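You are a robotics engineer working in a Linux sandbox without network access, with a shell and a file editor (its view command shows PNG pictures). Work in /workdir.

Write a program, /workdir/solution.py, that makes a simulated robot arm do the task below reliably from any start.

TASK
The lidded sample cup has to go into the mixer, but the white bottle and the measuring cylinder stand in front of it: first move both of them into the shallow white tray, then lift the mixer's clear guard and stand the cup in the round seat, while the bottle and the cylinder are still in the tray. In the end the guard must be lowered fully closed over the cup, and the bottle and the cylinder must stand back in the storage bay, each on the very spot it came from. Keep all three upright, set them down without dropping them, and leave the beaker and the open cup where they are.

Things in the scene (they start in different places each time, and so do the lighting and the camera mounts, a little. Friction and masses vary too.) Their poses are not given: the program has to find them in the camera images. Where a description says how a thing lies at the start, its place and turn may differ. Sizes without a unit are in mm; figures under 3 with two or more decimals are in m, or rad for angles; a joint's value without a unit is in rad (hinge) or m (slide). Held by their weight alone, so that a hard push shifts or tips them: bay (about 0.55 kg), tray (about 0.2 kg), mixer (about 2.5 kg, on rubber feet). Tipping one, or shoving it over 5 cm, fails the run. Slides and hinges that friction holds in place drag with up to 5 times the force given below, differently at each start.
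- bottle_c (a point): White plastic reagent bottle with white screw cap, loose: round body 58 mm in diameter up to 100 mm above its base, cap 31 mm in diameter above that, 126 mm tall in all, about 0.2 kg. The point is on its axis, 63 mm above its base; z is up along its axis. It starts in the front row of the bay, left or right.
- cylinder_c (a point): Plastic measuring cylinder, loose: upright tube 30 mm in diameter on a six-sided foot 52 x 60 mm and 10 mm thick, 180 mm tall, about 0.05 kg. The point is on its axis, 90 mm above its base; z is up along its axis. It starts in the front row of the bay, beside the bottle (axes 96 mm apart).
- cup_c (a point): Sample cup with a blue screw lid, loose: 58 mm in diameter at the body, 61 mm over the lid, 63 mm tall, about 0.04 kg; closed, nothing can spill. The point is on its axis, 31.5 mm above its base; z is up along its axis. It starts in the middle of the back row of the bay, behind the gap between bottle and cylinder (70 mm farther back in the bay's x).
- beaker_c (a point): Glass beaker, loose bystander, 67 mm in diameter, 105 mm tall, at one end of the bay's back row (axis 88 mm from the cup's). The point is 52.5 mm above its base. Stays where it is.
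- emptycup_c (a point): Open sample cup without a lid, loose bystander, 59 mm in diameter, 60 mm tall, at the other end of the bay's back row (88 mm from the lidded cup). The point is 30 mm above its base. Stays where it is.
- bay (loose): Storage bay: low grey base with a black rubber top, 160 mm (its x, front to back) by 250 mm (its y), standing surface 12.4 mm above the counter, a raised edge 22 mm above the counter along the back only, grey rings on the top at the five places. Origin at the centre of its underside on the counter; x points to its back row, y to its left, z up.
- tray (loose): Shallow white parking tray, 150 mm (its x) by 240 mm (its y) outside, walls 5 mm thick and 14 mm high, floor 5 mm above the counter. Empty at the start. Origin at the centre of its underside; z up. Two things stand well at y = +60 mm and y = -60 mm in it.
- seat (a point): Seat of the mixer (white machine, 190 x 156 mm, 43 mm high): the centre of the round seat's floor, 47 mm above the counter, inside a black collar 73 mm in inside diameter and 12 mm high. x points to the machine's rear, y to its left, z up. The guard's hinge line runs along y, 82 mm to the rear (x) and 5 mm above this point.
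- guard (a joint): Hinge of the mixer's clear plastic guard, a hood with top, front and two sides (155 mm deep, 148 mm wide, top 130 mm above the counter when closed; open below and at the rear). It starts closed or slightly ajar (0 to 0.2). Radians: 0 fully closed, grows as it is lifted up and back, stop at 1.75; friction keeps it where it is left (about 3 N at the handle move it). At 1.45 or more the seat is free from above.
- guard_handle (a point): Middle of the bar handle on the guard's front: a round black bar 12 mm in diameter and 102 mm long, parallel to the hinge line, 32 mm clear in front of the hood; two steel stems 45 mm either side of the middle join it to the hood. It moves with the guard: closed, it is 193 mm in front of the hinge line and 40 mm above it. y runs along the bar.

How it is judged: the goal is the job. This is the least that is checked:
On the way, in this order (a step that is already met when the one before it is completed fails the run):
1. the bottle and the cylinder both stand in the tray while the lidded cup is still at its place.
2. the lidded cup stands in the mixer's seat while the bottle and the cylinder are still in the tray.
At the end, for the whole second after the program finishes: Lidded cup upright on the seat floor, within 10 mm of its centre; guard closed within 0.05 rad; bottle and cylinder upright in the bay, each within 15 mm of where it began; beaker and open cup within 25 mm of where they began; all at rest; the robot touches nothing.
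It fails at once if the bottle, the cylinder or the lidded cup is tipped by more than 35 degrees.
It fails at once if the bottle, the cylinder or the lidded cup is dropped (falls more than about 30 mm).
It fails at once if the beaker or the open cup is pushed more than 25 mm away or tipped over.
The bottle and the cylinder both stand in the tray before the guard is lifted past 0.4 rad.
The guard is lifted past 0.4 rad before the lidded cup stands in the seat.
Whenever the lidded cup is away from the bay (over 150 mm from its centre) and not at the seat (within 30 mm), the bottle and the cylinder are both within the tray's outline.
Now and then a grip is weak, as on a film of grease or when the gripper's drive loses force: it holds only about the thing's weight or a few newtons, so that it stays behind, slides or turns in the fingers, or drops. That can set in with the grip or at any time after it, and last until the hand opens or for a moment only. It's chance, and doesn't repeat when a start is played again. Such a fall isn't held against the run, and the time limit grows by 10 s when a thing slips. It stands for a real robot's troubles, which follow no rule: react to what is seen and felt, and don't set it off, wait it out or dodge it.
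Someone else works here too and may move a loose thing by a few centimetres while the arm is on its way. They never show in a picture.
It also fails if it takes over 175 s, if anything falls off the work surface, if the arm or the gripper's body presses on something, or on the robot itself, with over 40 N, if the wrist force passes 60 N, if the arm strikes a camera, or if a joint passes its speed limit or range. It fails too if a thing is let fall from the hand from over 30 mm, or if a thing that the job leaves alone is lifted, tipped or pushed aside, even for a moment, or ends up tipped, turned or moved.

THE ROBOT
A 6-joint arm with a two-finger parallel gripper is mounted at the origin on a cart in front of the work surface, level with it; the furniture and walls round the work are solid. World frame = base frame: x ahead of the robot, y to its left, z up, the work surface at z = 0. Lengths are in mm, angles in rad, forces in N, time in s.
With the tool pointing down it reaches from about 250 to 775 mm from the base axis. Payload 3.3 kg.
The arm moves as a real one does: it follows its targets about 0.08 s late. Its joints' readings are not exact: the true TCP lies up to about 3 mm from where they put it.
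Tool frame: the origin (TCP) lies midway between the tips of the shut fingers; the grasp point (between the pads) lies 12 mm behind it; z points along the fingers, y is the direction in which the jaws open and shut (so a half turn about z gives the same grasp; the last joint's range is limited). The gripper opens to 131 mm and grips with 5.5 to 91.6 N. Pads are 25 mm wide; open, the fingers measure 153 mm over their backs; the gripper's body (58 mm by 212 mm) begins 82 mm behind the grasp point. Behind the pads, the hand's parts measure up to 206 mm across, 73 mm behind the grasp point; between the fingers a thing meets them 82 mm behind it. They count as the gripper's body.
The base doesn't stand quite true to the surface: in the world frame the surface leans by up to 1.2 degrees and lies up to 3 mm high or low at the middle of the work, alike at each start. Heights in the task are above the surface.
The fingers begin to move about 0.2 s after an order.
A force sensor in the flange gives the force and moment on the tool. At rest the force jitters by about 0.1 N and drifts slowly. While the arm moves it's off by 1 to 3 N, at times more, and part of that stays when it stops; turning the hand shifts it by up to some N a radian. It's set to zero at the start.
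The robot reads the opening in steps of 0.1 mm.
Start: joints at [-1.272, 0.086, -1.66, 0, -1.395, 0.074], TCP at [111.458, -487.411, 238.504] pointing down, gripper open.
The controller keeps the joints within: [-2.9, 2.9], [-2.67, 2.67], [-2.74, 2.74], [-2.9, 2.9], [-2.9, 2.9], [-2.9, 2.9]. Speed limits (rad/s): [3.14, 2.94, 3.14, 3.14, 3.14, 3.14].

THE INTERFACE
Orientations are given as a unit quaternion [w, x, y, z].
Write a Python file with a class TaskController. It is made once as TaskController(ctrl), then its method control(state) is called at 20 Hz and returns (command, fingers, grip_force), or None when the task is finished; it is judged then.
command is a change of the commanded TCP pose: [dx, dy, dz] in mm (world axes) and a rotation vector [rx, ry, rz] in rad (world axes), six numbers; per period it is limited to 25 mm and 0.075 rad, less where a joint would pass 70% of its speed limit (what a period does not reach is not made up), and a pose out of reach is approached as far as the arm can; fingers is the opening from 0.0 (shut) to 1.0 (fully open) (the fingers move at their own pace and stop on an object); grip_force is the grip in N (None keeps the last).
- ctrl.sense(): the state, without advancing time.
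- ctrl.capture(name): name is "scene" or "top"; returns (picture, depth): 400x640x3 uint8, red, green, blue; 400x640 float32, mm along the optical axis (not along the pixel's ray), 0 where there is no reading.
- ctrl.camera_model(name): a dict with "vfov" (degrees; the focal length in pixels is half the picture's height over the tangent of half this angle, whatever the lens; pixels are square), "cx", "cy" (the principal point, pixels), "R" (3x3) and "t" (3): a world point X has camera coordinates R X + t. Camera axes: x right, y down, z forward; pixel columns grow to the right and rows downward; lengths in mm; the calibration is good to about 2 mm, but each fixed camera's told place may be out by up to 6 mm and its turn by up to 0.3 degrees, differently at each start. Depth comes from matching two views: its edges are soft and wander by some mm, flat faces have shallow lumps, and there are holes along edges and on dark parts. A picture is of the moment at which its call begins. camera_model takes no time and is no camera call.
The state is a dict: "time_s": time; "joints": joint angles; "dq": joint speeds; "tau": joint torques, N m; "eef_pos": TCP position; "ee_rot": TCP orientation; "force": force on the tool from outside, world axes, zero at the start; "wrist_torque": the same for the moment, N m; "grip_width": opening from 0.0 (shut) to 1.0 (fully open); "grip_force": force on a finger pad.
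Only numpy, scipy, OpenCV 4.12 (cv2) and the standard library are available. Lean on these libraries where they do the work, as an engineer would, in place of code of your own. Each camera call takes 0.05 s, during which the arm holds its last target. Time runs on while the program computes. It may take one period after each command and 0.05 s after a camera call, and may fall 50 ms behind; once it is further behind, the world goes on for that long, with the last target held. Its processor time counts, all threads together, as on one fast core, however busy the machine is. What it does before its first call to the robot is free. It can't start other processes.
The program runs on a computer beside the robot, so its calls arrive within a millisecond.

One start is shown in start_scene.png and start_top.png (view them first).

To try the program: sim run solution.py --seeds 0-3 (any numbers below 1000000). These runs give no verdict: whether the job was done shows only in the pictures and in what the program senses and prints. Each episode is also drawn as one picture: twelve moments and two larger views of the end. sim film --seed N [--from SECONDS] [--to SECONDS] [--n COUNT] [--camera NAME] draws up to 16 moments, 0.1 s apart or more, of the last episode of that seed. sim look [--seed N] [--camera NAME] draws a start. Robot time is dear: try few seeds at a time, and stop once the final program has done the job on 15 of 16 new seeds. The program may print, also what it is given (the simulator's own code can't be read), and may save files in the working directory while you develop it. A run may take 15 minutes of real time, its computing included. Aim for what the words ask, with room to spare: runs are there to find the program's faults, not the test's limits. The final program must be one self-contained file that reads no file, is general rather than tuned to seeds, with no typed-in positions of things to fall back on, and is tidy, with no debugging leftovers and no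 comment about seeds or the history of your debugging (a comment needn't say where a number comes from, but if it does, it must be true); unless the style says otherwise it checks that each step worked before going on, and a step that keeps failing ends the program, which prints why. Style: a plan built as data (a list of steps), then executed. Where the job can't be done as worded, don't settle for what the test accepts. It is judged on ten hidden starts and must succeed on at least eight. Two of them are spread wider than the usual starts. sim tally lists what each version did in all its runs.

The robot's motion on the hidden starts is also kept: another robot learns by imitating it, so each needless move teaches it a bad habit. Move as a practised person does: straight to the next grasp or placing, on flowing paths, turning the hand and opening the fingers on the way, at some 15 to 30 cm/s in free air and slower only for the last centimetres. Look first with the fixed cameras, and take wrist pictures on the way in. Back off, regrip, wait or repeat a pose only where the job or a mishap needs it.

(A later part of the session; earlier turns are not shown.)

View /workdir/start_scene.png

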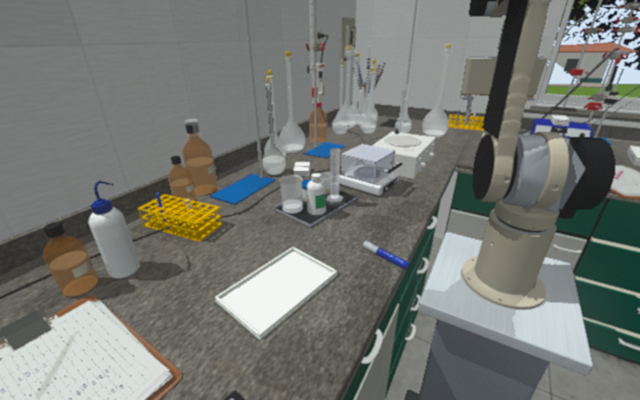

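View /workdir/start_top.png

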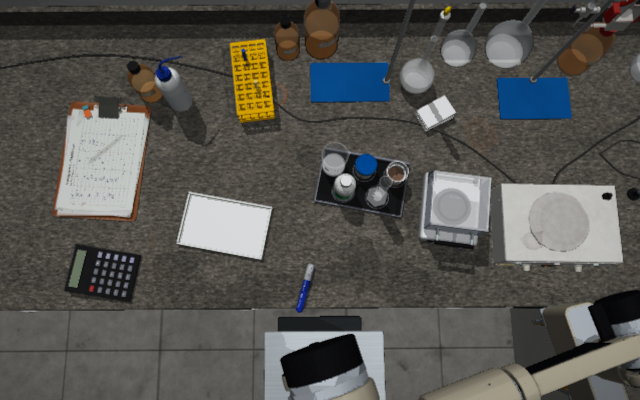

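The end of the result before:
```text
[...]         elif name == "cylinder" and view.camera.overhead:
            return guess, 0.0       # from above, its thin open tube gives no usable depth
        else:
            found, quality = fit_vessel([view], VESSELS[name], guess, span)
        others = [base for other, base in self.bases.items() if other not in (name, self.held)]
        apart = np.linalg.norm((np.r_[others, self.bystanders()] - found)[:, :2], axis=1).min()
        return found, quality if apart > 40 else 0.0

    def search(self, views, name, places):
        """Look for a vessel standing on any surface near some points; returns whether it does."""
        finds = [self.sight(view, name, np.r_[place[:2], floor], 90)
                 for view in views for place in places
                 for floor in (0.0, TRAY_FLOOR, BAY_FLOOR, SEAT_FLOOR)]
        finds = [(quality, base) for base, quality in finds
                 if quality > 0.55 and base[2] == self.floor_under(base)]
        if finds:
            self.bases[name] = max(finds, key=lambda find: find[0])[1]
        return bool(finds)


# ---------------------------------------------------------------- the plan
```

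```bash
cd /workdir; cat solution.py; sim tally
```

```text
"""Put the lidded cup into the mixer, parking the bottle and the cylinder in the tray meanwhile.

The job is the list PLAN; TaskController carries it out step by step. Positions are kept in
the counter's frame: nearly the base frame, but with z = 0 on the work surface. Units are
mm, rad, N and s.
"""
from collections import deque
from dataclasses import dataclass

import cv2
import numpy as np
from scipy.ndimage import gaussian_filter1d
from scipy.optimize import least_squares
from scipy.spatial.transform import Rotation

cv2.setNumThreads(1)


# ---------------------------------------------------------------- the things

@dataclass(frozen=True)
class Vessel:
    """An upright round thing: its shape as (radius, from, to) sections, and how it is held."""
    sections: tuple
    tip_height: float       # of the fingertips above its base
    grip_width: float
    grip_force: float

    @property
    def height(self):
        return self.sections[-1][2]

    @property
    def radius(self):
        return max(section[0] for section in self.sections)


VESSELS = {
    "cylinder": Vessel(((30, 0, 10), (15, 10, 180)), tip_height=138, grip_width=30, grip_force=12),
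    "bottle": Vessel(((29, 0, 100), (15.5, 100, 126)), tip_height=68, grip_width=58, grip_force=14),
    "cup": Vessel(((29, 0, 51), (30.5, 51, 63)), tip_height=33, grip_width=58, grip_force=12),
}
BEAKER_RADIUS, BEAKER_HEIGHT = 33.5, 105.0
BAY_SIZE, BAY_FLOOR, BAY_RIM = (160, 250), 12.4, 4.0
BAY_ROW_GAP, BAY_FRONT_Y, BAY_BACK_Y, BAY_BACK_X = 70, 48, 88, 35
TRAY_SIZE, TRAY_FLOOR, TRAY_WALL, TRAY_SPOT_Y = (150, 240), 5.0, 14.0, 60
MIXER_SIZE = (190, 156)
SEAT_FLOOR, COLLAR_TOP, SEAT_DISC_RADIUS = 47.0, 59.0, 52.0
HINGE = np.array([82.0, 0.0, 52.0])              # from the counter under the seat
HANDLE = np.array([-193.0, 0.0, 40.0])           # from the hinge, guard closed
HOOD_DEPTH, HOOD_TOP, HOOD_TOP_SIZE = 155.0, 78.0, (148.0, 148.0)
BAR_WIDTH = 12.0
WORK_AREA = (244, 770, -550, 550)                # x and y range in which things are sought

JAW_SPAN = 131.0
HAND_HALF = (29.0, 106.0)                        # the hand's body, in tool x and y
HAND_UNDERSIDE, HAND_TOP = 85.0, 205.0           # behind the TCP


class StepFailed(Exception):
    """A step did not work and may be tried again."""


class JobFailed(Exception):
    """The job cannot go on."""


def on_frame(frame, points):
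    """Points given in a frame (x, y, yaw), in the counter's frame. Both may be stacks."""
    frame, points = np.asarray(frame), np.asarray(points)
    cos, sin = np.cos(frame[..., 2]), np.sin(frame[..., 2])
    x, y = points[..., 0], points[..., 1]
    return np.stack(np.broadcast_arrays(frame[..., 0] + cos * x - sin * y,
                                        frame[..., 1] + sin * x + cos * y, points[..., 2]), -1)


def in_frame(frame, point):
    """The inverse of on_frame for one point."""
    return on_frame((0, 0, -frame[2]), np.asarray(point) - (frame[0], frame[1], 0))


def on_guard(angle, points):
    """Points given from the hinge of the closed guard, in the mixer's frame at this angle."""
    points = np.asarray(points)
    cos, sin = np.cos(angle), np.sin(angle)
    x, y, z = points[..., 0], points[..., 1], points[..., 2]
    turned = np.broadcast_arrays(cos * x + sin * z, y, cos * z - sin * x)
    return np.stack(turned, -1) + HINGE.astype(points.dtype)


def grid(*axes):
    """Every combination of the axes' values, one to a row."""
    return np.stack(np.meshgrid(*axes, indexing="ij"), -1).reshape(-1, len(axes))


# ---------------------------------------------------------------- cameras

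class Camera:
    """A pinhole camera whose axes (columns) and centre can be corrected."""

    def __init__(self, model):
        self.focal = 200 / np.tan(np.radians(model["vfov"]) / 2)
        self.principal = np.array([model["cx"], model["cy"]])
        self.axes = np.array(model["R"]).T
        self.centre = -self.axes @ model["t"]
        self.depth_scale = 1.0
        self.overhead = self.axes[2, 2] < -0.8

    def project(self, points):
        """Column, row and depth of points."""
        local = (points.reshape(-1, 3) - self.centre).astype("f4") @ self.axes.astype("f4")
        local = local.reshape(points.shape)
        depth = np.maximum(local[..., 2], 1)
        scale = float(self.focal) / depth
        cx, cy = self.principal.astype("f4")
        return local[..., 0] * scale + cx, local[..., 1] * scale + cy, depth

    def rays(self, columns, rows):
        """Pixel rays of unit depth."""
        x, y = (columns - self.principal[0]) / self.focal, (rows - self.principal[1]) / self.focal
        return np.stack([x, y, np.ones_like(x)], -1) @ self.axes.T


class View:
    """One picture with its depth."""

    def __init__(self, camera, picture, depth):
        self.camera, self.picture = camera, picture
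        self.raw_depth = cv2.medianBlur(depth, 3)
        grey = cv2.cvtColor(picture, cv2.COLOR_RGB2GRAY).astype("f4")
        self.light = cv2.log(grey + 15)

    def cloud(self, stride=1):
        """The point seen by every stride-th pixel; NaN where there is no reading."""
        rows, columns = np.mgrid[:400:stride, :640:stride]
        depth = self.raw_depth[::stride, ::stride] * self.camera.depth_scale
        depth = np.where(depth > 0, depth, np.nan)
        return self.camera.centre + self.camera.rays(columns, rows) * depth[..., None]

    def sample(self, image, points):
        """The image's values at an (n, m) array of points."""
        columns, rows, _ = self.camera.project(points)
        return cv2.remap(image, columns, rows, cv2.INTER_LINEAR, borderMode=cv2.BORDER_REPLICATE)

    def beyond(self, points):
        """How far behind each point the surface seen there lies; NaN without a reading."""
        columns, rows, depth = self.camera.project(points)
        seen = cv2.remap(self.raw_depth, columns, rows, cv2.INTER_NEAREST)
        return np.where(seen > 0, seen * float(self.camera.depth_scale) - depth, np.nan)


def work_grid(step, height=0.0):
    """A level raster of points over the work area."""
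    x0, x1, y0, y1 = WORK_AREA
    x, y = np.mgrid[x0:x1:step, y0:y1:step]
    return np.stack([x, y, np.full(x.shape, height)], -1)


def in_work_area(points):
    x0, x1, y0, y1 = WORK_AREA
    x, y = points[..., 0], points[..., 1]
    return (x > x0) & (x < x1) & (y > y0) & (y < y1)


def counter_points(view):
    """A sample of points on the bare counter, and the plane (slope x, slope y, z) they lie in."""
    points = view.cloud(4).reshape(-1, 3)
    points = points[in_work_area(points) & (np.abs(points[:, 2]) < 30)]
    terms = np.c_[points[:, :2], np.ones(len(points))]
    light = view.sample(view.light, points[None])[0]
    dull = keep = light < np.median(light) + 0.35
    for tolerance in (10, 6, 5, 4, 4):
        plane = np.linalg.lstsq(terms[keep], points[keep, 2], rcond=None)[0]
        keep = dull & (np.abs(points[:, 2] - terms @ plane) < tolerance)
    return points[keep][::max(1, keep.sum() // 600)], plane


def counter_ties(views, planes):
    """Pairs of points, one by each camera, that show the same patch of the counter's grain."""
    step, size, reach = 2.0, 40, 12
    rasters, grains, masks = [], [], []
    for view, plane in zip(views, planes):
        raster = work_grid(step)
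        raster[..., 2] = raster[..., :2] @ plane[:2] + plane[2]
        light = view.sample(view.light, raster)
        bare = (np.abs(view.beyond(raster)) < 14) & (light < np.median(light) + 0.45)
        mask = cv2.erode(cv2.medianBlur(bare.astype("u1"), 5), np.ones((9, 9)))
        grain = cv2.GaussianBlur(light, (0, 0), 1) - cv2.GaussianBlur(light, (0, 0), 4)
        rasters.append(raster)
        grains.append(np.clip(grain, -0.05, 0.05) * mask)
        masks.append(mask)
    ties = []
    height, width = masks[0].shape
    for i, j in grid(range(reach, height - size - reach, size),
                     range(reach, width - size - reach, size)):
        patch = np.s_[i:i + size, j:j + size]
        if (masks[0][patch] & masks[1][patch]).mean() < 0.4:
            continue
        around = grains[0][i - reach:i + size + reach, j - reach:j + size + reach]
        fit = cv2.matchTemplate(around, grains[1][patch], cv2.TM_CCORR_NORMED)
        _, best, _, (u, v) = cv2.minMaxLoc(fit)
        if best > 0.55 and 0 < min(u, v) and max(u, v) < 2 * reach:
            before = np.array([fit[v - 1, u], fit[v, u - 1]])
            after = np.array([fit[v + 1, u], fit[v, u + 1]])
            shift = step * ((v, u) + (before - after) / (2 * (before + after - 2 * best)) - reach)
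            middle = (i + size // 2, j + size // 2)
            ties.append((rasters[0][middle] + (*shift, shift @ planes[0][:2]), rasters[1][middle]))
    return np.reshape(ties, (-1, 2, 3))


def align_cameras(views):
    """Make the two cameras agree with each other and move them into the counter's frame.

    Each camera's place, turn and depth scale are corrected so that both see one flat counter
    with its grain in one place. Returns that frame's rotation and origin in the base frame.
    """
    cameras = [view.camera for view in views]
    points, planes = zip(*map(counter_points, views))
    ties = counter_ties(views, planes)
    spread = np.tile([3.5] * 3 + [0.003] * 3 + [0.004], 2)

    def residuals(values):
        corrections, plane = (values[:14] * spread).reshape(2, 7), values[14:]
        normal = np.array([-plane[0] / 500, -plane[1] / 500, 1])
        flatness, hits = [], []
        for k, (camera, correction) in enumerate(zip(cameras, corrections)):
            centre, turn = camera.centre + correction[:3], Rotation.from_rotvec(correction[3:6])
            seen = centre + turn.apply(points[k] - camera.centre) * (1 + correction[6])
            flatness.append((seen @ normal - plane[2]) / 6)
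            rays = (ties[:, k] - camera.centre) @ turn.as_matrix().T
            hits.append(centre + rays * ((plane[2] - centre @ normal) / (rays @ normal))[:, None])
        mismatch = np.arcsinh((hits[0] - hits[1])[:, :2].ravel())
        return np.r_[values[:14], plane[2] / 8, np.concatenate(flatness), mismatch]

    values = least_squares(residuals, np.zeros(17), method="lm", ftol=1e-4).x
    lean = Rotation.from_rotvec([values[15] / 500, -values[14] / 500, 0])
    origin = np.array([0, 0, values[16]])
    for camera, correction in zip(cameras, (values[:14] * spread).reshape(2, 7)):
        camera.centre = lean.inv().apply(camera.centre + correction[:3] - origin)
        camera.axes = (lean.inv() * Rotation.from_rotvec(correction[3:6])).as_matrix() @ camera.axes
        camera.depth_scale = 1 + correction[6]
    return lean, origin


class HandEye:
    """Where the counter's frame lies in the base frame, refined from pictures of the hand."""

    PIVOT = np.array([450.0, 0.0, 150.0])
    FACES = [(axis, sign) for axis in (0, 1) for sign in (-1, 1)] + [(2, -1)]

    def __init__(self, lean, origin):
        self.first_guess = self.rotation, self.origin = lean, origin
        self.information = np.diag(1 / np.array([4, 4, 3, 0.002, 0.002, 0.002]) ** 2)
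        self.evidence = np.zeros(6)
        self.correction = np.zeros(6)

    def to_base(self, position, rotation):
        return self.rotation.apply(position) + self.origin, self.rotation * rotation

    def to_counter(self, position, rotation):
        back = self.rotation.inv()
        return back.apply(position - self.origin), back * rotation

    def observe(self, view, position, rotation):
        """Compare the flat faces of the hand's body in a view with the hand's reported pose."""
        tcp, turn = self.to_counter(position, rotation)
        axes = turn.as_matrix()
        local = (view.cloud(2).reshape(-1, 3) - tcp) @ axes
        local = local[(np.abs(local - (0, 0, -150)) < (50, 130, 80)).all(1)]
        eye = (view.camera.centre - tcp) @ axes
        face_at = np.array([*HAND_HALF, HAND_TOP])
        shift, rows = np.zeros(3), []
        for _ in range(3):
            rows = []
            for axis, sign in self.FACES:
                x, y, z = np.abs(local - shift).T
                flat = ((y < 85) & (z > 115) & (z < 190), (x < 15) & (z > 115) & (z < 190),
                        (x < 17) & (y > 45) & (y < 90))[axis]
                gap = sign * local[:, axis] - face_at[axis]
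                face = flat & (np.abs(gap - sign * shift[axis]) < 14)
                if face.sum() < 10:
                    continue
                middle = local[face].mean(0)
                facing = sign * (eye - middle)[axis] / np.linalg.norm(eye - middle)
                if facing > 0.35:
                    shift[axis] = sign * np.median(gap[face])
                    rows.append((axes[:, axis], tcp + axes @ middle, shift[axis]))
        for normal, point, offset in rows:
            row = np.r_[normal, np.cross(point - self.PIVOT, normal)]
            self.information += np.outer(row, row) / 1.5 ** 2
            self.evidence += row * (row @ self.correction - offset) / 1.5 ** 2
        self.correction = np.linalg.solve(self.information, self.evidence)
        lean, origin = self.first_guess
        turn = Rotation.from_rotvec(self.correction[3:])
        self.rotation = lean * turn
        self.origin = origin + lean.apply(self.correction[:3] + self.PIVOT - turn.apply(self.PIVOT))


# ---------------------------------------------------------------- finding things

def best_pose(score, guess, spans, steps):
    """The pose near guess that scores highest: a grid search, then ever finer ones round it."""
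    steps = np.array(steps, float)
    axes = [np.arange(-(span // step), span // step + 1) * step for span, step in zip(spans, steps)]
    pose = np.array(guess, float)
    for _ in range(7):
        poses = pose + grid(*axes)
        scores = np.concatenate([score(part) for part in np.array_split(
            poses.astype("f4"), 1 + len(poses) // 1000)])
        pose = poses[scores.argmax()]
        steps *= 0.6
        axes = [(-step, 0, step) if span else (0,) for span, step in zip(spans, steps)]
    return pose, float(scores.max())


def contrast(view, bright, dark, full, cover=None, image=None):
    """From -1 to 1 for each pose: how much lighter the bright points are than the dark ones.

    Points with something more than cover in front of them count for nothing.
    """
    image = view.light if image is None else image
    steps = np.tanh((view.sample(image, bright) - view.sample(image, dark)) / full)
    if cover:
        steps[view.beyond(bright) < -cover] = 0
    return steps.mean(-1)


def rectangle(size, grow, height, count=12):
    """Points along the sides of a level rectangle, moved outward by grow."""
    along = np.linspace(-0.45, 0.45, count)
    sides = [grid([sign * (size[0] / 2 + grow)], along * size[1], [height]) for sign in (-1, 1)]
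    sides += [grid(along * size[0], [sign * (size[1] / 2 + grow)], [height]) for sign in (-1, 1)]
    return np.concatenate(sides).astype("f4")


def circle(radius, height, angles=np.arange(24) * np.pi / 12):
< truncated lines 337-1011 >
...start[2] - goal[2], 0.7 * hover, hover)
        end[:3] -= tool_rotation(goal).apply((0, 0, hover))
        discs = hand_discs(max(self.width(), opening), VESSELS.get(held))
        over = crossing(start, end, discs, self.world.obstacles(held), 5 if held else 1.2)
        return Path([self.pose, onward, start, *over, end, goal],
                    np.linalg.norm(self.velocity), **timing)

    def pursue(self, aim, hover, last_looks, opening=0.0, mishap=lambda goal: False, **timing):
        """Go to the pose aim(), steering anew if pictures taken on the way change it.

        last_looks are (camera, height above the goal). Ends early if mishap(goal) turns true.
        """
        for _ in range(2 * ATTEMPTS):
            goal = aim()
            path = self.route(goal, hover, opening, **timing)
            looks = [(path.time_within(200), "top"), (path.time_within(110), "scene")]
            looks += [(path.time_within(15, height), camera) for camera, height in last_looks]
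            arrived = yield from self.follow(
                path, looks, opening, lambda: mishap(goal) or np.linalg.norm((aim() - goal)[:3]) > 3)
            if arrived or mishap(goal):
                return
        raise JobFailed("the goal keeps moving")

    def press(self, rest, threshold, reach, speed=10.0):
        """Creep down until the force rises above rest; returns whether it did within reach."""
        self.velocity = np.zeros(3)
        for _ in range(round(reach / speed / PERIOD)):
            if self.state["force"][2] - rest[2] > threshold:
                self.pose[2] = min(self.tcp()[2] + 0.3, self.pose[2] + 2.5)
                return True
            self.pose[2] -= speed * PERIOD
            yield
        return False

    def grip(self, width, force):
        """Shut the fingers gently, then squeeze.

        Returns the force on the hand before they touched, or None if they have no firm hold on
        a thing of this width. If one finger meets what does not give, the hand centres itself.
        """
        self.opening, self.grip_force = 0.0, CLOSING_FORCE
        self.velocity = np.zeros(3)
        yield
        self.look("top")
        yield from self.wait(0.1)
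        rest, jaws = self.state["force"], tool_rotation(self.pose).apply((0, 1, 0))
        for _ in range(25):
            yield
            excess, push = self.width() - width, (self.state["force"] - rest) @ jaws
            if excess < 0.5 and (self.state["grip_force"] > 2 or excess < -4):
                break
            if abs(push) > 4 and self.state["grip_force"] > 2:
                self.pose[:3] += jaws * np.sign(push) * min(0.15 * excess, 0.8)
        self.grip_force = force
        yield from self.wait(0.1)
        return rest if abs(self.width() - width) < 4 and not self.grip_is_weak(force) else None

    def release(self, opening):
        """Open the fingers. Returns a side view of what was let go."""
        self.opening = opening
        yield
        self.look("top")
        for _ in range(20):
            yield
            if self.width() > opening - 15:
                break
        self.world.held = None
        return self.look("scene")

    def find(self, search, what):
        """Back off and try search(views); if the arm hides too much, swing it aside and retry."""
        risen = self.pose.copy()
        risen[:3] -= tool_rotation(risen).apply((0, 0, max(self.clear_above - risen[2], 5)))
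        bearing = np.arctan2(risen[1], risen[0])
        bearing += -0.6 if bearing > -0.2 else 0.6
        aside = np.r_[430 * np.cos(bearing), 430 * np.sin(bearing), 300,
                      np.clip(risen[3], bearing - 2.4, bearing + 2.4), 0, 0]
        for path in (lambda: Path([self.pose, risen], landing=(40, 8)),
                     lambda: self.route(aside, 0, landing=(40, 8))):
            yield from self.follow(path())
            yield from self.wait(0.15)
            if search([self.look("top"), self.look("scene")]):
                return
        raise JobFailed(f"cannot find {what}")

    # ------------------------------------------------------------ moving a vessel

    def move(self, name, place):
        """Pick a vessel up and stand it in a place."""
        yield from self.pick(name)
        yield from self.put(name, place)
        if not self.world.stands_in(name, place):
            raise StepFailed("it does not stand on its spot")

    def vessel_pose(self, name, base, yaw_now):
        """The hand round a vessel that stands at base."""
        vessel = VESSELS[name]
        return roomy_pose(base + (0, 0, vessel.tip_height), yaw_now,
                          hand_discs(vessel.grip_width + FINGER_ROOM),
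                          self.world.obstacles(name, "mixer"))

    def pick(self, name):
        vessel, world, yaw = VESSELS[name], self.world, self.pose[3]
        hover = vessel.height - vessel.tip_height + 35
        yield from self.pursue(lambda: self.vessel_pose(name, world.bases[name], yaw), hover,
                               [("scene", hover + 5)], vessel.grip_width + FINGER_ROOM)
        world.held = name
        if (yield from self.grip(vessel.grip_width, vessel.grip_force)) is None:
            yield from self.let_go(name, sure=False)
            raise StepFailed("the fingers have no firm hold on it")
        self.clear_above = self.pose[2] + CARRY_HEIGHT

    def carry(self, name, place):
        """Carry the held vessel low, round what is in the way, until it is just above its spot."""
        vessel, world, yaw = VESSELS[name], self.world, self.pose[3]

        def aim():
            return self.vessel_pose(name, world.spot(name, place) + (0, 0, 3), yaw)

        def slipped():
            return abs(self.width() - vessel.grip_width) > 5

        def newly_weak():
            return self.grip_force == vessel.grip_force and self.grip_is_weak(vessel.grip_force)

        def mishap(goal):
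            sinking = self.velocity[2] < 0 and np.linalg.norm((self.pose - goal)[:2]) < 20
            landed = sinking and (self.state["force"] - self.steady_force())[2] > 6
            return landed or slipped() or newly_weak()

        last_looks = [("top", 50), ("scene", 25)] if place != "seat" else []
        landing = (11, 4)
        while True:
            yield from self.pursue(aim, CARRY_HEIGHT - 5, last_looks, mishap=mishap,
                                   top_speed=CARRY_SPEED, landing=landing)
            if not (slipped() or newly_weak()):
                return
            # Stop and squeeze harder. If the vessel is still held, go on and land it with care,
            # unless the grip stays weak and the spot it came from is still at hand.
            self.grip_force, landing = 1.5 * vessel.grip_force, (11, 1)
            yield from self.brake()
            yield from self.wait(0.2)
            near_start = np.linalg.norm((self.tcp() - world.bases[name])[:2]) < 60
            if slipped() or (near_start and self.grip_is_weak(vessel.grip_force)):
                yield from self.recover(name, near_start)
                raise StepFailed("it slipped in the fingers")

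    def put(self, name, place):
        """Carry the held vessel to its spot, set it down by touch and let go."""
        vessel, world = VESSELS[name], self.world
        for _ in range(ATTEMPTS):
            yield from self.carry(name, place)
            spot = world.spot(name, place)
            nominal = spot[2] + vessel.tip_height
            touched = yield from self.press(self.steady_force(), 2.5, self.pose[2] - nominal + 9)
            as_expected = touched and abs(self.tcp()[2] - nominal) < 6
            if as_expected:
                break
            # Either it has slid down in the fingers, or its place has been moved from under it.
            self.look("top")
            self.look("scene")
            if np.linalg.norm(world.spot(name, place) - spot) < 5:
                break
            self.clear_above = self.pose[2] + 30
        world.bases[name] = np.r_[self.tcp()[:2], spot[2]]
        yield from self.let_go(name, sure=as_expected)

    def let_go(self, name, sure):
        """Release a vessel; unless sure of where it stands, back off and look for it."""
        vessel, world = VESSELS[name], self.world
        places = [self.tcp()]
        if np.linalg.norm((places[0] - world.bases[name])[:2]) > 30:
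            places.append(world.bases[name])
        yield from self.release(vessel.grip_width + FINGER_ROOM)
        self.clear_above = world.floor_under(places[0]) + vessel.height + 30
        if not sure:
            yield from self.find(lambda views: world.search(views, name, places),
                                 f"the {name} standing upright")

    def recover(self, name, near_start):
        """After a slip: set down whatever still hangs in the fingers, and find the vessel."""
        if self.width() > 10:
            if near_start:
                back = np.r_[self.world.bases[name][:2], self.pose[2:]]
                yield from self.follow(Path([self.pose, back]))
            lowest = self.world.floor_under(self.pose[:3]) + VESSELS[name].tip_height - 4
            yield from self.press(self.steady_force(), 3, self.pose[2] - lowest, speed=35)
        yield from self.let_go(name, sure=False)

    # ------------------------------------------------------------ the guard

    def handle_pose(self, angle, yaw_now):
        """The hand on the bar: jaws across it, leaning away from the hood."""
        yaw, bar = self.world.frames["mixer"][2], self.world.handle(angle)
        yaws = yaw + np.array([-0.5, 0.5]) * np.pi
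        yaws = yaws[wrist_allows(self.world.handle(GUARD_SHUT), yaws)
                    & wrist_allows(self.world.handle(GUARD_OPEN), yaws)]
        pose = np.r_[bar, yaws[np.abs(yaws - yaw_now).argmin()],
                     HANDLE_TILT * np.sin(yaw), -HANDLE_TILT * np.cos(yaw)]
        pose[:3] += tool_rotation(pose).apply((0, 0, HANDLE_DEPTH))
        return pose

    def held_angle(self, tcp):
        """The guard's angle if the hand holds its bar with the TCP at this point."""
        return self.world.guard_angle(tcp - tool_rotation(self.pose).apply((0, 0, HANDLE_DEPTH)))

    def sight_guard(self, views, least_quality=0.25):
        """Read the guard's angle from the best view; returns whether any was good enough."""
        angle, quality = max((fit_guard(view, self.world.frames["mixer"]) for view in views),
                             key=lambda fit: fit[1])
        if quality > least_quality:
            self.world.guard = max(angle, 0.0)
        return quality > least_quality

    def swing_guard(self, target):
        """Take the guard by its bar and swing it open, or shut until it is felt to rest."""
        world, yaw = self.world, self.pose[3]
        yield from self.pursue(lambda: self.handle_pose(world.guard, yaw), 50, [], HANDLE_OPENING)
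        rest = yield from self.grip(BAR_WIDTH, HANDLE_FORCE)
        swung = rest is not None and (yield from self.swing(target, rest))
        felt = self.held_angle(self.tcp())
        world.guard = felt = 0.0 if swung and target == GUARD_SHUT else max(felt, 0.0)
        view = yield from self.release(HANDLE_OPENING)
        self.clear_above = self.pose[2] + 50
        if not swung:
            yield from self.find(self.sight_guard, "the guard")
        elif self.sight_guard([view], 0.45) and abs(world.guard - felt) < 0.06:
            world.guard = felt
        if abs(world.guard - target) > (0.035 if target == GUARD_SHUT else 0.12):
            raise StepFailed(f"the guard is at {world.guard:.2f} rad")

    def swing(self, target, rest):
        """Move the bar round the hinge, giving way across the arc; returns whether it got there."""
        shutting, radius, speed = target == GUARD_SHUT, np.linalg.norm(HANDLE), 0.0
        sign = -1 if shutting else 1

        def heading(angle):
            return sign * (self.world.handle(angle + 0.01) - self.world.handle(angle - 0.01)) / (
                0.02 * radius)

        while True:
            angle = self.held_angle(self.pose[:3])
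            left, along = sign * (target - angle) * radius, heading(self.held_angle(self.tcp()))
            force = self.state["force"] - rest
            if abs(self.width() - BAR_WIDTH) > 4 or np.linalg.norm(force) > 38 or left < -20:
                self.pose[:3] = (self.pose[:3] + self.tcp()) / 2
                return False
            if shutting and left < 14 and (self.steady_force() - self.state["force"]) @ along > 4:
                self.pose[:3] -= 1.8 * along
                return True
            if not shutting and left < 1:
                return True
            speed = min(speed + 20, SWING_SPEED, 10 + 4 * max(left - (4 if shutting else -4), 0))
            across = force - along * (force @ along)
            self.pose[:3] += (speed * PERIOD * heading(angle + sign * speed * PERIOD / 2 / radius)
                              + 0.03 * across * max(0, 1 - 3 / (np.linalg.norm(across) + 1e-9)))
            yield

    def withdraw(self):
        """Lift the hand clear of the last thing it set down."""
        goal = self.pose.copy()
        goal[2] = max(goal[2], self.clear_above) + 15
        yield from self.follow(Path([self.pose, goal], landing=(40, 8)))
        yield from self.wait(0.15)
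versions 1-3: 59 runs
version 4, dev/logged.py: 1 runs, on seeds 0; peak wrist force 22 N, highest fall 0 mm, largest shift of a thing to be left alone 1 mm
version 5, dev/logged.py: 4 runs, on seeds 1-4; peak wrist force 18 N, highest fall 0 mm, largest shift of a thing to be left alone 4 mm
version 6, dev/logged.py: 6 runs, on seeds 2-7; peak wrist force 32 N, highest fall 0 mm, largest shift of a thing to be left alone 10 mm
version 7, dev/logged.py: 6 runs, on seeds 5-10; peak wrist force 18 N, highest fall 0 mm, largest shift of a thing to be left alone 6 mm
version 8, dev/fa.py: 1 runs, on seeds 11; peak wrist force 4 N, highest fall 0 mm, largest shift of a thing to be left alone 4 mm
version 9, dev/fb.py: 1 runs, on seeds 13; peak wrist force 5 N, highest fall 32 mm, largest shift of a thing to be left alone 430 mm
version 10, dev/fa.py: 1 runs, on seeds 11; peak wrist force 65 N, highest fall 38 mm, largest shift of a thing to be left alone 27 mm
version 11, dev/fb.py: 1 runs, on seeds 13; peak wrist force 5 N, highest fall 44 mm, largest shift of a thing to be left alone 520 mm
version 12, dev/fb.py: 1 runs, on seeds 13; peak wrist force 11 N, highest fall 34 mm, largest shift of a thing to be left alone 568 mm
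version 13, dev/fb.py: 1 runs, on seeds 13; peak wrist force 5 N, highest fall 47 mm, largest shift of a thing to be left alone 462 mm
version 14, dev/fb.py: 1 runs, on seeds 13; peak wrist force 60 N, highest fall 0 mm, largest shift of a thing to be left alone 569 mm
version 15, dev/fb.py: 1 runs, on seeds 13; peak wrist force 35 N, highest fall 0 mm, largest shift of a thing to be left alone 4 mm
The program as it stands hasn't run.
```

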